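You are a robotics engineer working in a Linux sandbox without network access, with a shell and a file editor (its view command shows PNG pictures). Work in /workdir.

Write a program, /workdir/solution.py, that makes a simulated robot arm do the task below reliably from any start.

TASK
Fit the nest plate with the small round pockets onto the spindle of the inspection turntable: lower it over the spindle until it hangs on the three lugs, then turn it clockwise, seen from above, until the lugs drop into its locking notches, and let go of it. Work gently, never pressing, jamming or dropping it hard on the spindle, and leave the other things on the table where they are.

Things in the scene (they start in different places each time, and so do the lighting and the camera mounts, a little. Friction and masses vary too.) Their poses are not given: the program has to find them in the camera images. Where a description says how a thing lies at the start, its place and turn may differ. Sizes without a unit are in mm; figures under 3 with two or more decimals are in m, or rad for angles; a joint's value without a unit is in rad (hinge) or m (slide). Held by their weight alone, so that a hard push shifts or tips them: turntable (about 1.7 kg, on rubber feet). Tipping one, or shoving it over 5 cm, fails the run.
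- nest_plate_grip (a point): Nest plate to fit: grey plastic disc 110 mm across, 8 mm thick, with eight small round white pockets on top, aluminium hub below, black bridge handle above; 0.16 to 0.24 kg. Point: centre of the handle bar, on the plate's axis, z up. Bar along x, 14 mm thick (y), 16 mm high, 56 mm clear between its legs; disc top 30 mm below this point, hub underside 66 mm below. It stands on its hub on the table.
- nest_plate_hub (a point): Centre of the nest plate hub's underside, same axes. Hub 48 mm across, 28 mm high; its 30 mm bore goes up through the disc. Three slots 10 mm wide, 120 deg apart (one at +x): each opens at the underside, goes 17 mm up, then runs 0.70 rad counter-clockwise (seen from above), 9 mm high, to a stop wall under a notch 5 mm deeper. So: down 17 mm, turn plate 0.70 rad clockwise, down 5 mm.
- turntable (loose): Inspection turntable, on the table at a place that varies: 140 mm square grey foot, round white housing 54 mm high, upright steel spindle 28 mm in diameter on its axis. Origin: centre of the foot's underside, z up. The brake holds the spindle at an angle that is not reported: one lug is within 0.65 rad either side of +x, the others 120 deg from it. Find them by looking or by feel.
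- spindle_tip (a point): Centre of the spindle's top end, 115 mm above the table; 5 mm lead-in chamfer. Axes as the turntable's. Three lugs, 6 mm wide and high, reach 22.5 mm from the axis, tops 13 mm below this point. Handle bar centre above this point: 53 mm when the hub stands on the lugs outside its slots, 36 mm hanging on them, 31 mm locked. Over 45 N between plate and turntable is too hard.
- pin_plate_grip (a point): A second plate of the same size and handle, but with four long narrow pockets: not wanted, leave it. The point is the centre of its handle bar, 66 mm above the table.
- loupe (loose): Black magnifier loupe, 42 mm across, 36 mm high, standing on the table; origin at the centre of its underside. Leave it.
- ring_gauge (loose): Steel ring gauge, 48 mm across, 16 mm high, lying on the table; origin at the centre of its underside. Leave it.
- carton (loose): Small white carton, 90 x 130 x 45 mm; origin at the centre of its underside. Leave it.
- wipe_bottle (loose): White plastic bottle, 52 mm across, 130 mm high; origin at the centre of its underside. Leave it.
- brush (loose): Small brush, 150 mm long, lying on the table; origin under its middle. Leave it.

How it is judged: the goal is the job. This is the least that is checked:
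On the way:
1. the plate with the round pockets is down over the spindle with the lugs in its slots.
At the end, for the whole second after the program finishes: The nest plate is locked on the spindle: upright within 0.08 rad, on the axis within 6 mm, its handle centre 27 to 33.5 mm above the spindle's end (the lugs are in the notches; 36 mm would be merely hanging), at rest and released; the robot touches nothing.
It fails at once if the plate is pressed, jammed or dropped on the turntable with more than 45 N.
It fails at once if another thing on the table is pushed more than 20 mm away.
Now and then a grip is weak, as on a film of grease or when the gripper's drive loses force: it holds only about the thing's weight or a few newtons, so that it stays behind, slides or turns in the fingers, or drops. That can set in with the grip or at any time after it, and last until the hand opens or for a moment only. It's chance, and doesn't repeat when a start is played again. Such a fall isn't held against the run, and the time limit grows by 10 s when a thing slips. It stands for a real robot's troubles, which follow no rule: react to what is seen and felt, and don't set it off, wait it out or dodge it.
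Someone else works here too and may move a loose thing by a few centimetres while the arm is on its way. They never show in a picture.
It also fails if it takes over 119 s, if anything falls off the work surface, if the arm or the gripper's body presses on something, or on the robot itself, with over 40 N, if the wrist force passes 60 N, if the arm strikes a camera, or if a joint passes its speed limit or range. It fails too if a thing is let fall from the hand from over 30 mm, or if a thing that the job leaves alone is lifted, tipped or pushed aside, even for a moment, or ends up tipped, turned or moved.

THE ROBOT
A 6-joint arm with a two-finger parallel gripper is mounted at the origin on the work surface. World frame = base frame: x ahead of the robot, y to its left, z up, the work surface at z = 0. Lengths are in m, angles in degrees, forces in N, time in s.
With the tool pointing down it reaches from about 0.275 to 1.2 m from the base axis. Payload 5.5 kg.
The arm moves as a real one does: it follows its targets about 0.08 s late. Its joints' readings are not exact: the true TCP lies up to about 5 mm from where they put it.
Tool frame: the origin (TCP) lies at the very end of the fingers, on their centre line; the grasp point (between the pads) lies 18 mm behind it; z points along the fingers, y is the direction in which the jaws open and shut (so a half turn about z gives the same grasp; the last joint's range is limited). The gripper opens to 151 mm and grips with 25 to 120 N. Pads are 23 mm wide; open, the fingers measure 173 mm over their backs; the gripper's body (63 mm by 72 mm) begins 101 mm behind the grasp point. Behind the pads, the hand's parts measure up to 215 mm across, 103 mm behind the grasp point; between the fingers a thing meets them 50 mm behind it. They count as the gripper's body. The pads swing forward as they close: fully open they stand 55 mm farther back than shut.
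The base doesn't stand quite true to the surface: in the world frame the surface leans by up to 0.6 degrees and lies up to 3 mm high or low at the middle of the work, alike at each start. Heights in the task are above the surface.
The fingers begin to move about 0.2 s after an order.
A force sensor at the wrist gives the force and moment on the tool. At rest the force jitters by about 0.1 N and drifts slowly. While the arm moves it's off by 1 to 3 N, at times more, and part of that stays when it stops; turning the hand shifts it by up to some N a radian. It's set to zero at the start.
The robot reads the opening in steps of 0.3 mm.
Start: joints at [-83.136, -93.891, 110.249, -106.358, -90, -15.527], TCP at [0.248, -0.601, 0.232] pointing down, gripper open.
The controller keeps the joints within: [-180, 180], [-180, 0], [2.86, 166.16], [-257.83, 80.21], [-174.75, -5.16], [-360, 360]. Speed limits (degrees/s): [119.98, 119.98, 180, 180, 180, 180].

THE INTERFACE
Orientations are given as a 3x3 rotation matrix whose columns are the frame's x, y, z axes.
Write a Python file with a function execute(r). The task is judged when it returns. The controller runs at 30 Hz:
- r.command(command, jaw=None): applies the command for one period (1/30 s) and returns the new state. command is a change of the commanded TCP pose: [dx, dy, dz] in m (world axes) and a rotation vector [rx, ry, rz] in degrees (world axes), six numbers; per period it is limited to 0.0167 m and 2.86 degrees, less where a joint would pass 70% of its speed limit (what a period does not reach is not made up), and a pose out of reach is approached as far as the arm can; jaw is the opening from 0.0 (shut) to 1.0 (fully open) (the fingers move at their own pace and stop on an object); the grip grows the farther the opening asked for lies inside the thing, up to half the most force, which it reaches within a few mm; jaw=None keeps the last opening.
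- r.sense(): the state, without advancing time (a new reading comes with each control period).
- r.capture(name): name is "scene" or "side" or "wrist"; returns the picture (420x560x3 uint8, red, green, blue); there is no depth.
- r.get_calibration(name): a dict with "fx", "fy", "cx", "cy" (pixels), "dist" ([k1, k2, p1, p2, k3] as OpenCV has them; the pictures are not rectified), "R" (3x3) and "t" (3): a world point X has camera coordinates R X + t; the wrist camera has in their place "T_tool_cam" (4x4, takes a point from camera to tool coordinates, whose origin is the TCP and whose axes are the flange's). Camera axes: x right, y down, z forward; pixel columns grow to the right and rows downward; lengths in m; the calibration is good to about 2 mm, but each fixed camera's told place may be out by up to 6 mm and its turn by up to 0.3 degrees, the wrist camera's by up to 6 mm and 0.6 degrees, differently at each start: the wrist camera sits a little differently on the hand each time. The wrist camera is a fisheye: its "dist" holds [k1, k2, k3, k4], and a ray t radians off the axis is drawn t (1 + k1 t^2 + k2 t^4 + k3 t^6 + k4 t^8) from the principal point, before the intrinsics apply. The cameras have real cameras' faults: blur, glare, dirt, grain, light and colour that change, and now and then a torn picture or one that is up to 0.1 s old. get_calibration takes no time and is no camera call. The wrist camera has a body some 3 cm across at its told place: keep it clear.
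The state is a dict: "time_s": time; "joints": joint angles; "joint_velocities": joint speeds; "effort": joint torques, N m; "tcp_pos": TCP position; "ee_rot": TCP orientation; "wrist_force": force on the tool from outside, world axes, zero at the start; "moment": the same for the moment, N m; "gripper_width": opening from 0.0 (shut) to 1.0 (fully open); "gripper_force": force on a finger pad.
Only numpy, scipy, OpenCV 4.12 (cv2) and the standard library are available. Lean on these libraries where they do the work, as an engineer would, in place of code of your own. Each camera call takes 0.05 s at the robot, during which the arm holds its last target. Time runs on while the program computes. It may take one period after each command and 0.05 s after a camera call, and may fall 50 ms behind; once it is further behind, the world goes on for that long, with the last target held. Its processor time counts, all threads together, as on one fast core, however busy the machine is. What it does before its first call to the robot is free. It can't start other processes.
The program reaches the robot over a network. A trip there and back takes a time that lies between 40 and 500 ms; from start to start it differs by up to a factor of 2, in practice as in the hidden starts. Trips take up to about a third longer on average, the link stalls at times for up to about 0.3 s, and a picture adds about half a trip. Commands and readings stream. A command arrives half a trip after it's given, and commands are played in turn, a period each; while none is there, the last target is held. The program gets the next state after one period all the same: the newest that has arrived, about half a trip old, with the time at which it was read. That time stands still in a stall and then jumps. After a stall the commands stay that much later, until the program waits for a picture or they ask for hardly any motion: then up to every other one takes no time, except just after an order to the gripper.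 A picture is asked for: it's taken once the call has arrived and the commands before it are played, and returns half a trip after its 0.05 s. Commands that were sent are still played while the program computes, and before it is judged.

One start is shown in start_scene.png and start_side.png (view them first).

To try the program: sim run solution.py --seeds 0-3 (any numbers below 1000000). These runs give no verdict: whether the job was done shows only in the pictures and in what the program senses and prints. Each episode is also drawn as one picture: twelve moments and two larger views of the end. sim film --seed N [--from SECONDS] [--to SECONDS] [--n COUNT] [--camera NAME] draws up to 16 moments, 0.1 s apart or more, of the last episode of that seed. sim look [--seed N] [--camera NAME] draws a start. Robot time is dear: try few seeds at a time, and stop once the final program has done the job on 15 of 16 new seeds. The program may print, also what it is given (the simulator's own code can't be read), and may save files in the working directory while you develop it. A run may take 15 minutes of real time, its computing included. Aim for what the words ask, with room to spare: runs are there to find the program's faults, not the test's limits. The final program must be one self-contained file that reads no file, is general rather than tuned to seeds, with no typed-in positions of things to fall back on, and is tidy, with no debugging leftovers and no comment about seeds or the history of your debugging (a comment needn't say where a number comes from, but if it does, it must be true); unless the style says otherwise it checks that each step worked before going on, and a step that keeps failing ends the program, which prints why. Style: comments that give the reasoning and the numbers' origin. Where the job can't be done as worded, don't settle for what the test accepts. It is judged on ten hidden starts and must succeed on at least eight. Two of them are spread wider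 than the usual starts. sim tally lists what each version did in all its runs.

```bash
cd /workdir; ls -la; sim --help; nproc; python3 -V
```

View /workdir/start_scene.png

View /workdir/start_side.png

```text
total 596
drwxr-xr-x  3 agent agent   4096 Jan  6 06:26 .
drwxr-xr-x 23 root  root    4096 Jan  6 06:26 ..
drwxr-xr-x  2 agent agent   4096 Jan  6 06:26 pics
-rw-r--r--  1 agent agent 313084 Jan  1  1970 start_scene.png
-rw-r--r--  1 agent agent 278833 Jan  1  1970 start_side.png
usage: sim [-h] {run,look,film,tally} ...

positional arguments:
  {run,look,film,tally}

options:
  -h, --help            show this help message and exit
4
Python 3.13.15
```

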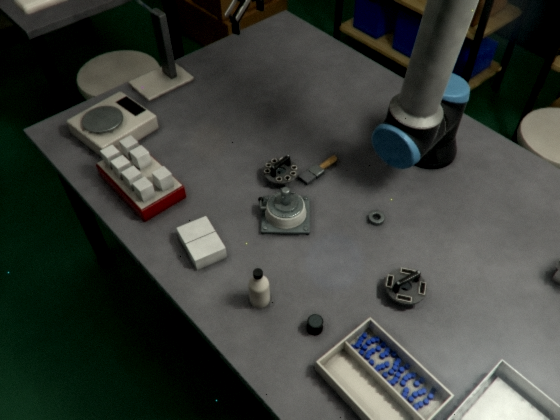

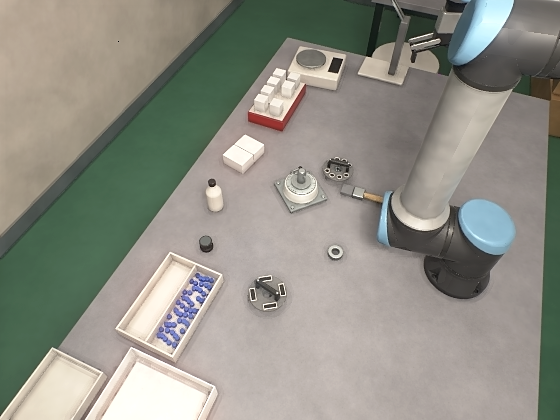

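```bash
cd /workdir; for c in run look film tally; do sim $c --help; done; ls pics; python3 -c "import cv2,scipy,numpy;print(cv2.__version__,scipy.__version__,numpy.__version__)"; pip list 2>/dev/null
```

```bash
cd /workdir; sim look --seed 1 --camera wrist; sim look --seed 1;  sim look --seed 2; ls pics
```

```text
usage: sim run [-h] [--seeds SEEDS] [--film] program

positional arguments:
  program

options:
  -h, --help     show this help message and exit
  --seeds SEEDS
  --film
usage: sim look [-h] [--seed SEED] [--camera CAMERA]

options:
  -h, --help       show this help message and exit
  --seed SEED
  --camera CAMERA
usage: sim film [-h] [--seed SEED] [--from START] [--to STOP] [--n N]
                [--camera CAMERA]

options:
  -h, --help       show this help message and exit
  --seed SEED
  --from START
  --to STOP
  --n N
  --camera CAMERA
usage: sim tally [-h] [program]

positional arguments:
  program

options:
  -h, --help  show this help message and exit
4.12.0 1.16.1 2.3.5
```

```text
picture: /workdir/pics/look_1.png
picture: /workdir/pics/look_2.png
picture: /workdir/pics/look_3.png
look_1.png
look_2.png
look_3.png
```

View /workdir/pics/look_1.png

View /workdir/pics/look_2.png

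View /workdir/pics/look_3.png

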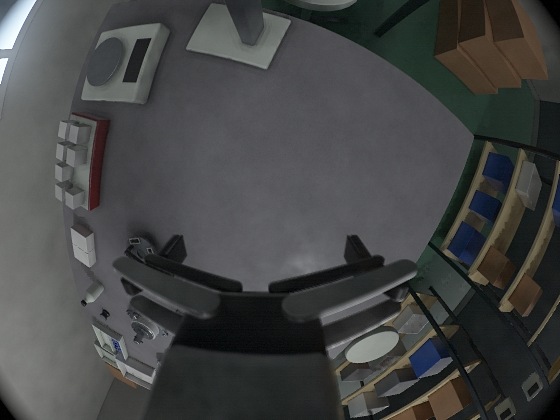

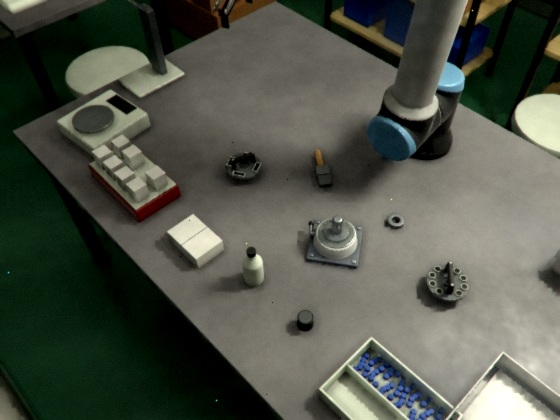

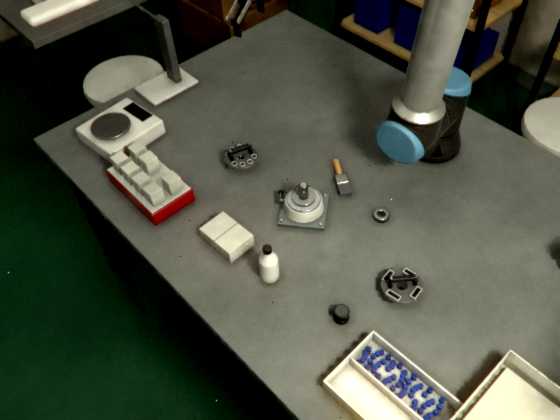

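```bash
mkdir -p /workdir/dev /workdir/data; cd /workdir; cat > dev/ex0.py <<'E'
import numpy as np, cv2, pickle, time, os
from scipy.spatial.transform import Rotation as Ro
def execute(r):
    np.set_printoptions(precision=4,suppress=True)
    s=r.sense(); print(s)
    cal={n:r.get_calibration(n) for n in('scene','side','wrist')}
    print(cal)
    D={'cal':cal,'shots':[],'log':[]}
    def shot(n):
        im=r.capture(n); D['shots'].append((n,im,r.sense()))
    shot('scene');shot('side');shot('wrist')
    P=np.array(s['tcp_pos']);R=np.array(s['ee_rot'])
    def go(p,Rn,T,jaw=None):
        nonlocal P,R
        n=int(T*30);p=np.array(p);rv=Ro.from_matrix(Rn@R.T).as_rotvec(degrees=True);d=p-P;u0=0
        for i in range(1,n+1):
            u=i/n;u=u*u*(3-2*u)
            st=r.command(list(d*(u-u0))+list(rv*(u-u0)),jaw);u0=u;D['log'].append(st)
        P=p;R=Rn
        for i in range(20): D['log'].append(r.command([0]*6,jaw))
    R0=R.copy()
    Rz=lambda a:Ro.from_euler('z',a,degrees=True).as_matrix()
    for p,a in [([.5,-.2,.25],0),([.55,-.2,.25],70),([.55,0,.25],70),([.55,.2,.25],70)]:
        go(p,Rz(a)@R0,2.)
        shot('wrist');print(r.sense())
    go(P,R,.5,0.3);shot('wrist');shot('scene');shot('side')
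    pickle.dump(D,open('data/ex0_%d.pkl'%int(cal['scene']['t'][0]*1e5),'wb'))
E
sim run dev/ex0.py --seeds 0; ls data pics
```

```text
seed 0: ran (17.73 s)
  peaks (forces smoothed over 0.04 s; joint_speed as a share of its limit): {'wrist_N': 5.46, 'joint_speed': 0.29}
  printed:
    {'time_s': 0.0, 'joints': array([ -83.1362,  -93.8906,  110.2487, -106.3581,  -90.0001,  -15.5273]), 'joint_velocities': array([ 0.0726, -0.0243, -0.0967, -0.0526, -0.0818,  0.0059]), 'effort': array([ -0.4623, -39.9423, -47.3655,  -4.5681,  -0.0071,   0.0015]), 'tcp_pos': array([ 0.2476, -0.601 ,  0.232 ]), 'ee_rot': array([[ 0.3809, -0.9246, -0.    ],
           [-0.9246, -0.3809, -0.    ],
           [ 0.    ,  0.    , -1.    ]]), 'wrist_force': array([0., 0., 0.]), 'moment': array([-0.    , -0.0005,  0.0003]), 'gripper_force': 0.0, 'gripper_width': 0.9995888594164458}
    {'scene': {'fx': 528.0333333333334, 'fy': 528.0333333333334, 'cx': 295.25, 'cy': 222.68333333333334, 'dist': array([-0.0103,  0.    ,  0.    ,  0.    ,  0.    ]), 'R': array([[-0.7347,  0.6784,  0.0092],
           [ 0.5332,  0.5857, -0.6104],
           [-0.4195, -0.4436, -0.792 ]]), 't': array([ 0.4277, -0.2598,  1.7621])}, 'side': {'fx': 431.97875, 'fy': 431.97875, 'cx': 276.805, 'cy': 189.98749999999998, 'dist': array([0., 0., 0., 0., 0.]), 'R': array([[-0.9076, -0.4198,  0.0052],
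           [-0.3299,  0.7054, -0.6274],
           [ 0.2597, -0.5711, -0.7787]]), 't': array([0.5384, 0.2649, 1.2813])}, 'wrist': {'fx': 216.98250000000002, 'fy': 217.09449999999998, 'cx': 278.576, 'cy': 209.4195, 'dist': array([-0.0232,  0.0014, -0.0012, -0.0002]), 'T_tool_cam': array([[-0.0004, -0.9348, -0.3551,  0.0969],
           [ 1.    , -0.0005,  0.0001,  0.0103],
           [-0.0003, -0.3551,  0.9348, -0.2224],
           [ 0.    ,  0.    ,  0.    ,  1.    ]])}}
    {'time_s': 4.45, 'joints': array([ -40.6522, -105.9527,  118.149 , -102.1964,  -90.0002,   26.9566]), 'joint_velocities': array([ 0.1296, -0.0077,  0.0218,  0.0686, -0.0479,  0.0501]), 'effort': array([ -0.2168, -20.7074, -48.0577,  -4.5483,  -0.0175,  -0.0015]), 'tcp_pos': array([ 0.5 , -0.2 ,  0.25]), 'ee_rot': array([[ 0.3809, -0.9246, -0.    ],
           [-0.9246, -0.3809, -0.    ],
           [ 0.    ,  0.    , -1.    ]]), 'wrist_force': array([-0.1265,  0.0959, -0.2866]), 'moment': array([-0.0132,  0.0083, -0.0008]), 'gripper_force': 0.0, 'gripper_width': 0.9995888594164458}
    {'time_s': 7.575, 'joints': array([ -37.2796, -100.9565,  114.4324, -103.4761,  -90.0002,  -39.6705]), 'joint_velocities': array([ 0.0392, -0.041 , -0.0177,  0.0824,  0.0715, -0.0397]), 'effort': array([ -0.2763, -28.9296, -47.8313,  -4.5439,  -0.0152,  -0.0012]), 'tcp_pos': array([ 0.55, -0.2 ,  0.25]), 'ee_rot': array([[ 0.9991,  0.0417,  0.    ],
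           [ 0.0417, -0.9991, -0.    ],
           [ 0.    ,  0.    , -1.    ]]), 'wrist_force': array([-1.4398, -0.208 , -0.0956]), 'moment': array([-0.02  ,  0.061 ,  0.0113]), 'gripper_force': 0.0, 'gripper_width': 0.9995888594164458}
    {'time_s': 10.6833, 'joints': array([ -18.4431, -104.7031,  117.2625, -102.5596,  -90.0002,  -20.8341]), 'joint_velocities': array([-0.0303,  0.0579, -0.0289, -0.0353, -0.0341, -0.0202]), 'effort': array([ -0.1111, -23.0234, -47.9535,  -4.5345,  -0.014 ,  -0.0016]), 'tcp_pos': array([ 0.55, -0.  ,  0.25]), 'ee_rot': array([[ 0.9991,  0.0417,  0.    ],
           [ 0.0417, -0.9991, -0.    ],
           [ 0.    ,  0.    , -1.    ]]), 'wrist_force': array([-1.1857, -0.5838,  0.1966]), 'moment': array([-0.0372,  0.0502,  0.01  ]), 'gripper_force': 0.0, 'gripper_width': 0.9995888594164458}
    {'time_s': 13.8167, 'joints': array([   2.6867, -100.9564,  114.4324, -103.476 ,  -90.0002,    0.2957]), 'joint_velocities': array([ 0.0031, -0.0293,  0.0355,  0.041 , -0.0053,  0.0104]), 'effort': array([ -0.024 , -29.4226, -47.7602,  -4.5304,  -0.0123,  -0.0034]), 'tcp_pos': array([0.55, 0.2 , 0.25]), 'ee_rot': array([[ 0.9991,  0.0417, -0.    ],
           [ 0.0417, -0.9991, -0.    ],
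           [-0.    ,  0.    , -1.    ]]), 'wrist_force': array([-0.9433, -0.5651,  0.0966]), 'moment': array([-0.0449,  0.0335,  0.0042]), 'gripper_force': 0.0, 'gripper_width': 0.9995888594164458}
seed 0 drawn, picture: /workdir/pics/film_1_0.png
1 run
data:
ex0_42773.pkl

pics:
film_1_0.png
look_1.png
look_2.png
look_3.png
```

```bash
cd /workdir; cat > dev/show.py <<'E'
import pickle,sys,cv2,numpy as np
D=pickle.load(open(sys.argv[1],'rb'))
ims=[s[1][:,:,::-1] for s in D['shots']]
idx=eval(sys.argv[2]) if len(sys.argv)>2 else range(len(ims))
ims=[ims[i] for i in idx]; c=int(sys.argv[3]) if len(sys.argv)>3 else 3
while len(ims)%c: ims.append(ims[0]*0)
M=np.vstack([np.hstack(ims[i:i+c]) for i in range(0,len(ims),c)])
if len(sys.argv)>4: M=cv2.resize(M,None,fx=float(sys.argv[4]),fy=float(sys.argv[4]),interpolation=cv2.INTER_CUBIC)
cv2.imwrite('pics/m.png',M)
E
python3 dev/show.py data/ex0_42773.pkl "[3,4,5,6,7,9]" 2 1.5
```

View /workdir/pics/m.png

View /workdir/pics/film_1_0.png

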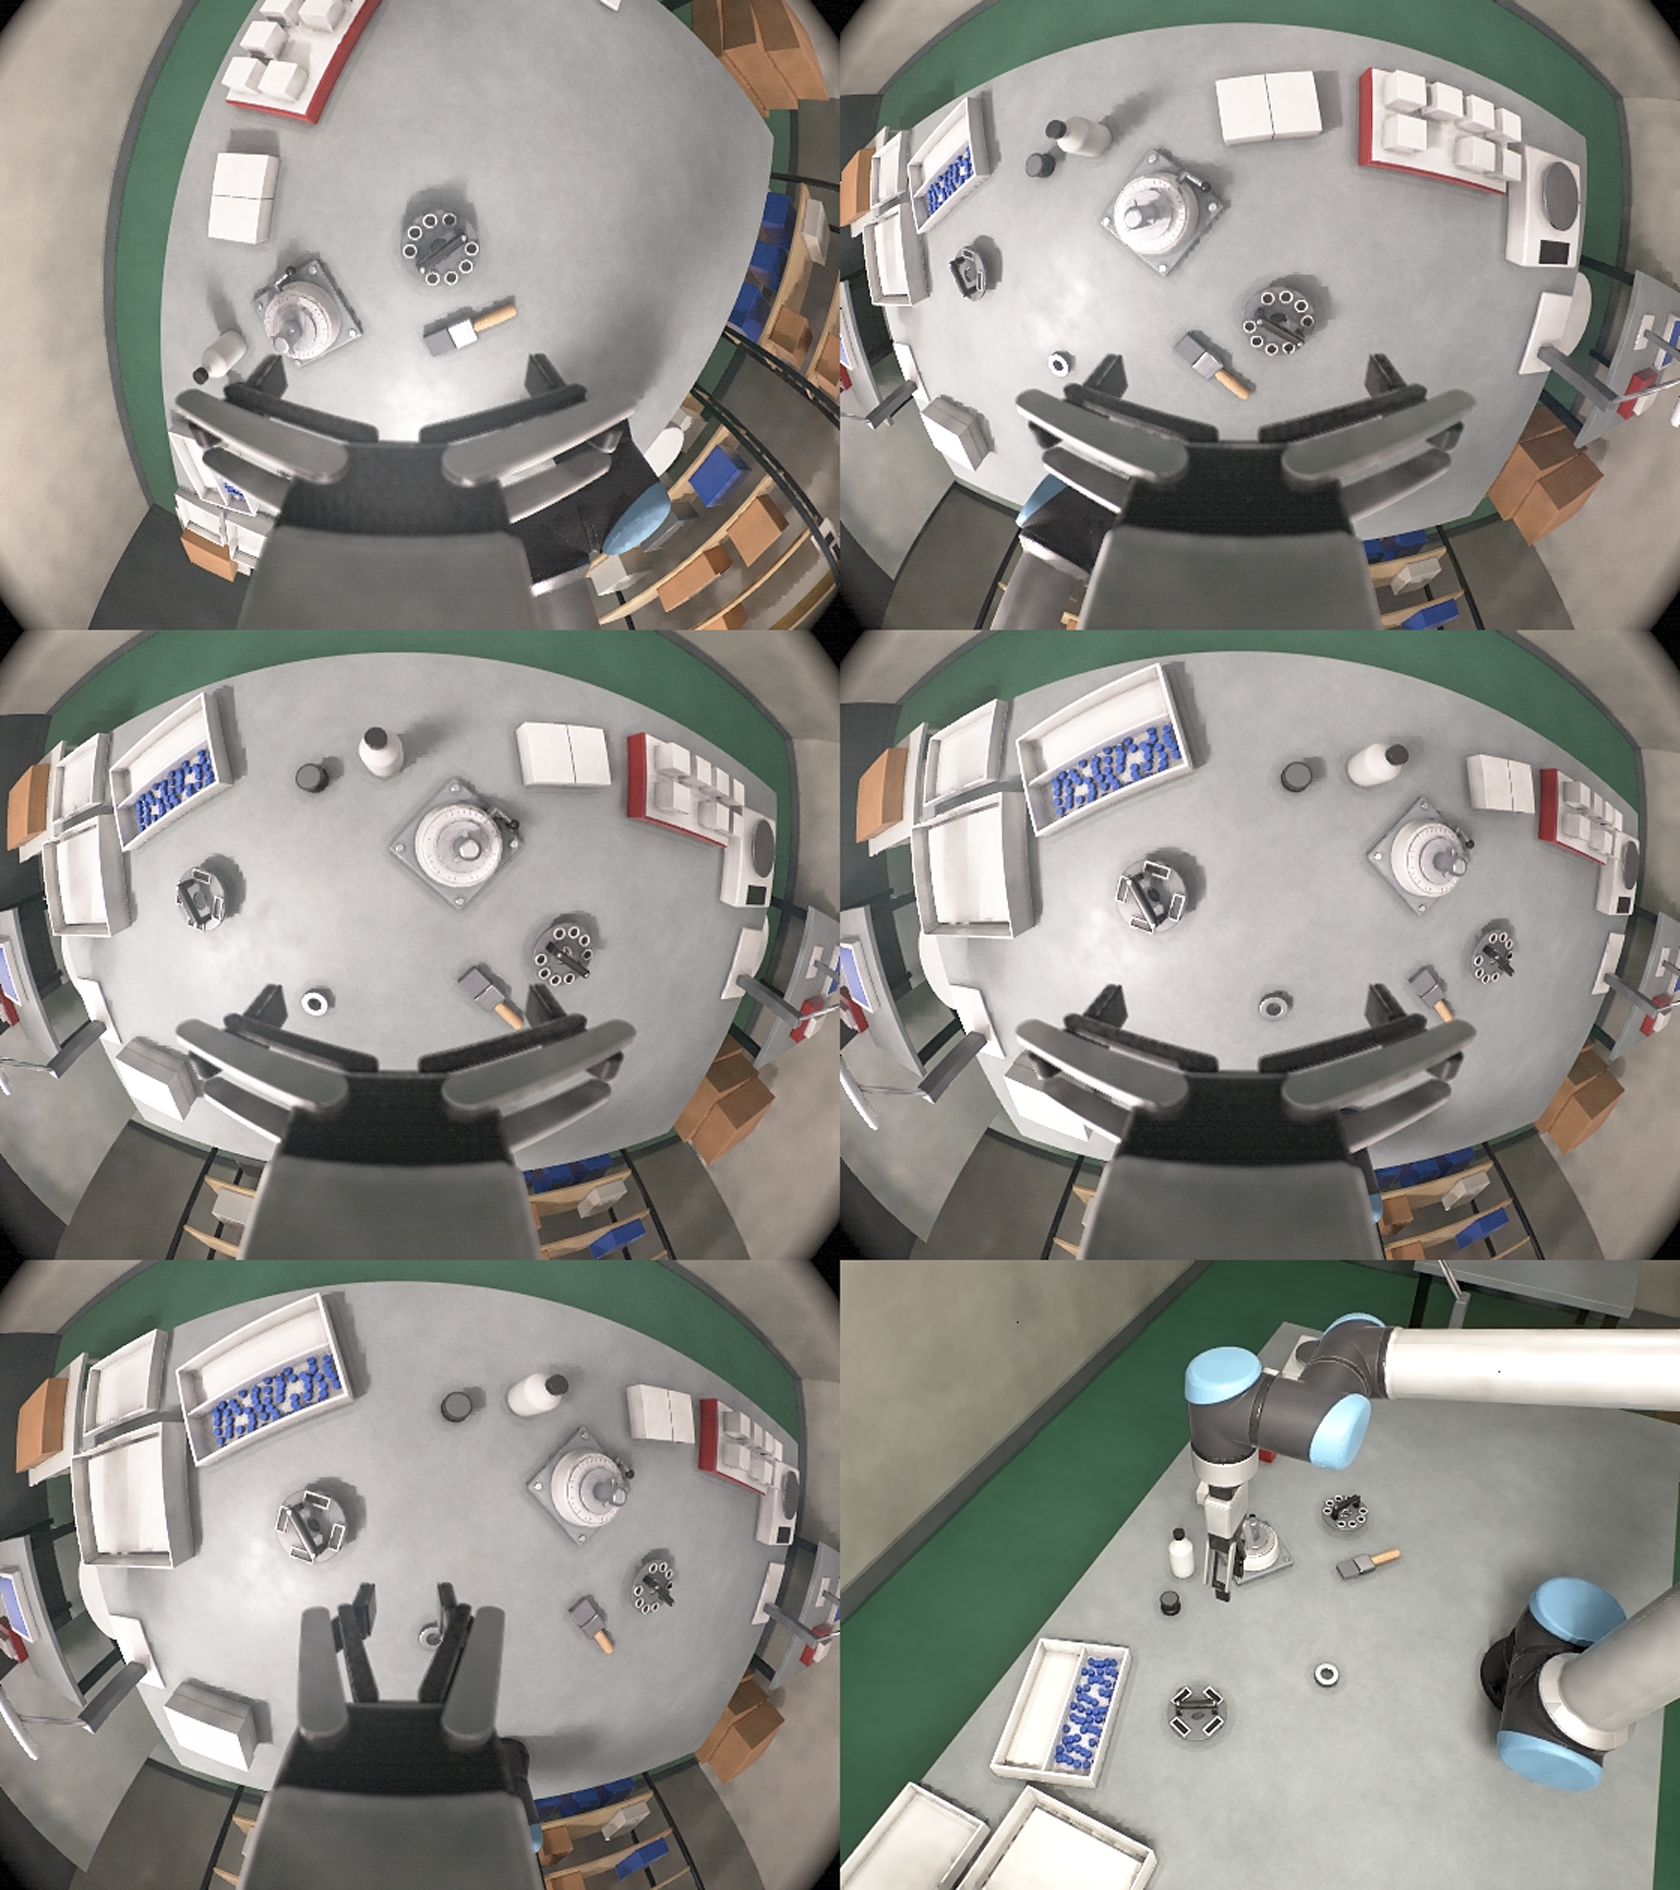

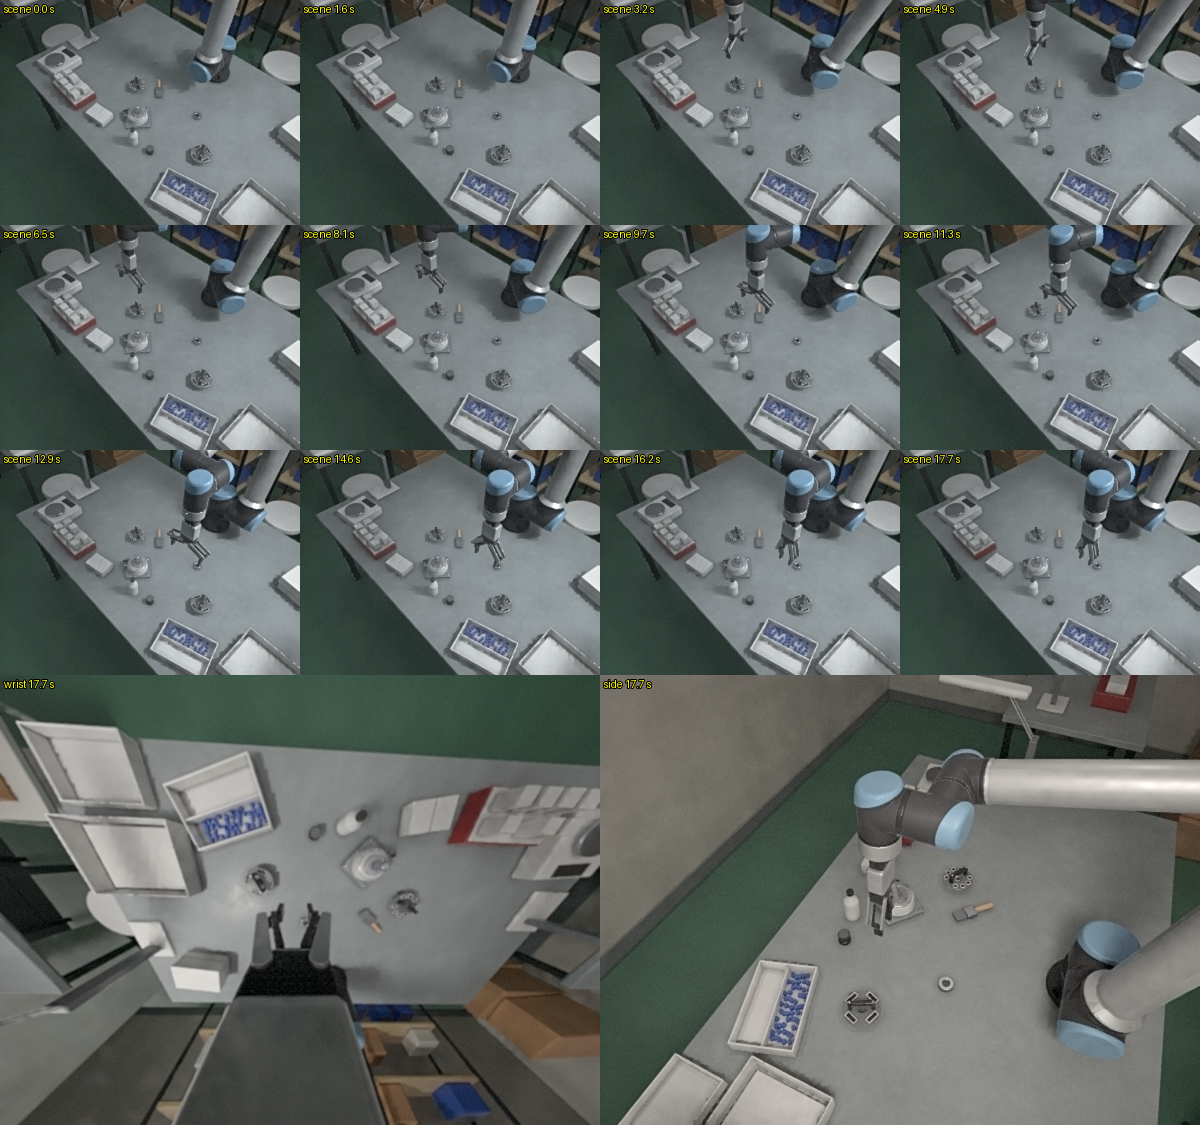

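```bash
cd /workdir; cat > dev/geo.py <<'E'
import numpy as np,cv2,pickle
def campose(cal,name,st):
    c=cal[name]
    if name!='wrist': return np.array(c['R']),np.array(c['t'])
    T=np.eye(4);T[:3,:3]=st['ee_rot'];T[:3,3]=st['tcp_pos'];T=np.linalg.inv(T@c['T_tool_cam']);return T[:3,:3],T[:3,3]
def proj(cal,name,st,X):
    c=cal[name];R,t=campose(cal,name,st);Y=X@R.T+t
    if name=='wrist':
        rho=np.hypot(Y[...,0],Y[...,1])+1e-12;th=np.arctan2(rho,Y[...,2]);k=c['dist'];t2=th*th
        s=th*(1+t2*(k[0]+t2*(k[1]+t2*(k[2]+t2*k[3]))))/rho
    else:
        r2=(Y[...,0]**2+Y[...,1]**2)/Y[...,2]**2;s=(1+c['dist'][0]*r2)/Y[...,2]
    return np.stack([c['fx']*Y[...,0]*s+c['cx'],c['fy']*Y[...,1]*s+c['cy']],-1)
def ortho(cal,shot,c,half,res,z):
    n,im,st=shot[:3];g=np.arange(-half,half+res/2,res)
    X=np.stack(np.broadcast_arrays(c[0]+g[None,:],c[1]-g[:,None],z),-1)
    uv=proj(cal,n,st,X).astype('f4');return cv2.remap(im,uv[...,0],uv[...,1],cv2.INTER_CUBIC)
E
cat > dev/o.py <<'E'
from geo import *
D=pickle.load(open('data/ex0_42773.pkl','rb'))
o=[ortho(D['cal'],D['shots'][i],(.55,0),.4,.001,.04)[:,:,::-1] for i in (0,1,4,5)]
cv2.imwrite('pics/m.png',np.vstack([np.hstack(o[:2]),np.hstack(o[2:])]))
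L=D['log'];print([round(s['time_s'],3) for s in L[:90]])
print(np.array([s['wrist_force'] for s in L[160:240:3]]).round(2))
E
python3 dev/o.py
```

View /workdir/pics/m.png

```text
[1.225, 1.258, 1.292, 1.325, 1.417, 1.433, 1.467, 1.5, 1.542, 1.575, 1.608, 1.625, 1.65, 1.683, 1.717, 1.733, 1.767, 1.8, 1.867, 1.9, 1.933, 1.933, 1.967, 2.0, 2.033, 2.108, 2.142, 2.142, 2.167, 2.2, 2.233, 2.267, 2.3, 2.333, 2.392, 2.425, 2.475, 2.508, 2.542, 2.583, 2.617, 2.65, 2.65, 2.667, 2.7, 2.733, 2.792, 2.825, 2.875, 2.908, 2.942, 2.958, 2.992, 3.025, 3.058, 3.108, 3.142, 3.158, 3.167, 3.2, 3.233, 3.308, 3.342, 3.358, 3.367, 3.4, 3.433, 3.492, 3.525, 3.558, 3.592, 3.625, 3.658, 3.692, 3.725, 3.758, 3.767, 3.775, 3.808, 3.842, 4.483, 4.483, 4.5, 4.533, 4.567, 4.65, 4.683, 4.717, 4.75, 4.783]
[[-1.42 -0.22 -0.12]
 [-1.47 -0.33 -0.05]
 [-1.39 -0.24 -0.36]
 [-1.48 -0.51 -0.11]
 [-1.51 -0.6  -0.12]
 [-1.3  -0.55  0.16]
 [-1.58 -0.76  0.22]
 [-0.97 -1.15  0.03]
 [-1.37 -0.99  0.15]
 [-1.31  0.12 -0.13]
 [-1.01 -1.15 -0.42]
 [-1.18 -1.25  0.53]
 [-1.03 -0.5  -0.39]
 [-1.32 -1.05  0.13]
 [-1.42 -1.05  0.67]
 [-1.76 -0.86  0.38]
 [-1.77 -1.05 -0.51]
 [-1.25  1.96 -0.31]
 [-1.76 -0.79  0.17]
 [-1.19 -0.35  0.32]
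 [-1.07 -0.37  0.11]
 [-0.96 -0.24 -0.08]
 [-1.43  0.07 -0.  ]
 [-1.36 -0.    0.06]
 [-1.3  -0.6   0.2 ]
 [-1.11 -0.75  0.25]
 [-1.32 -0.74  0.2 ]]
```

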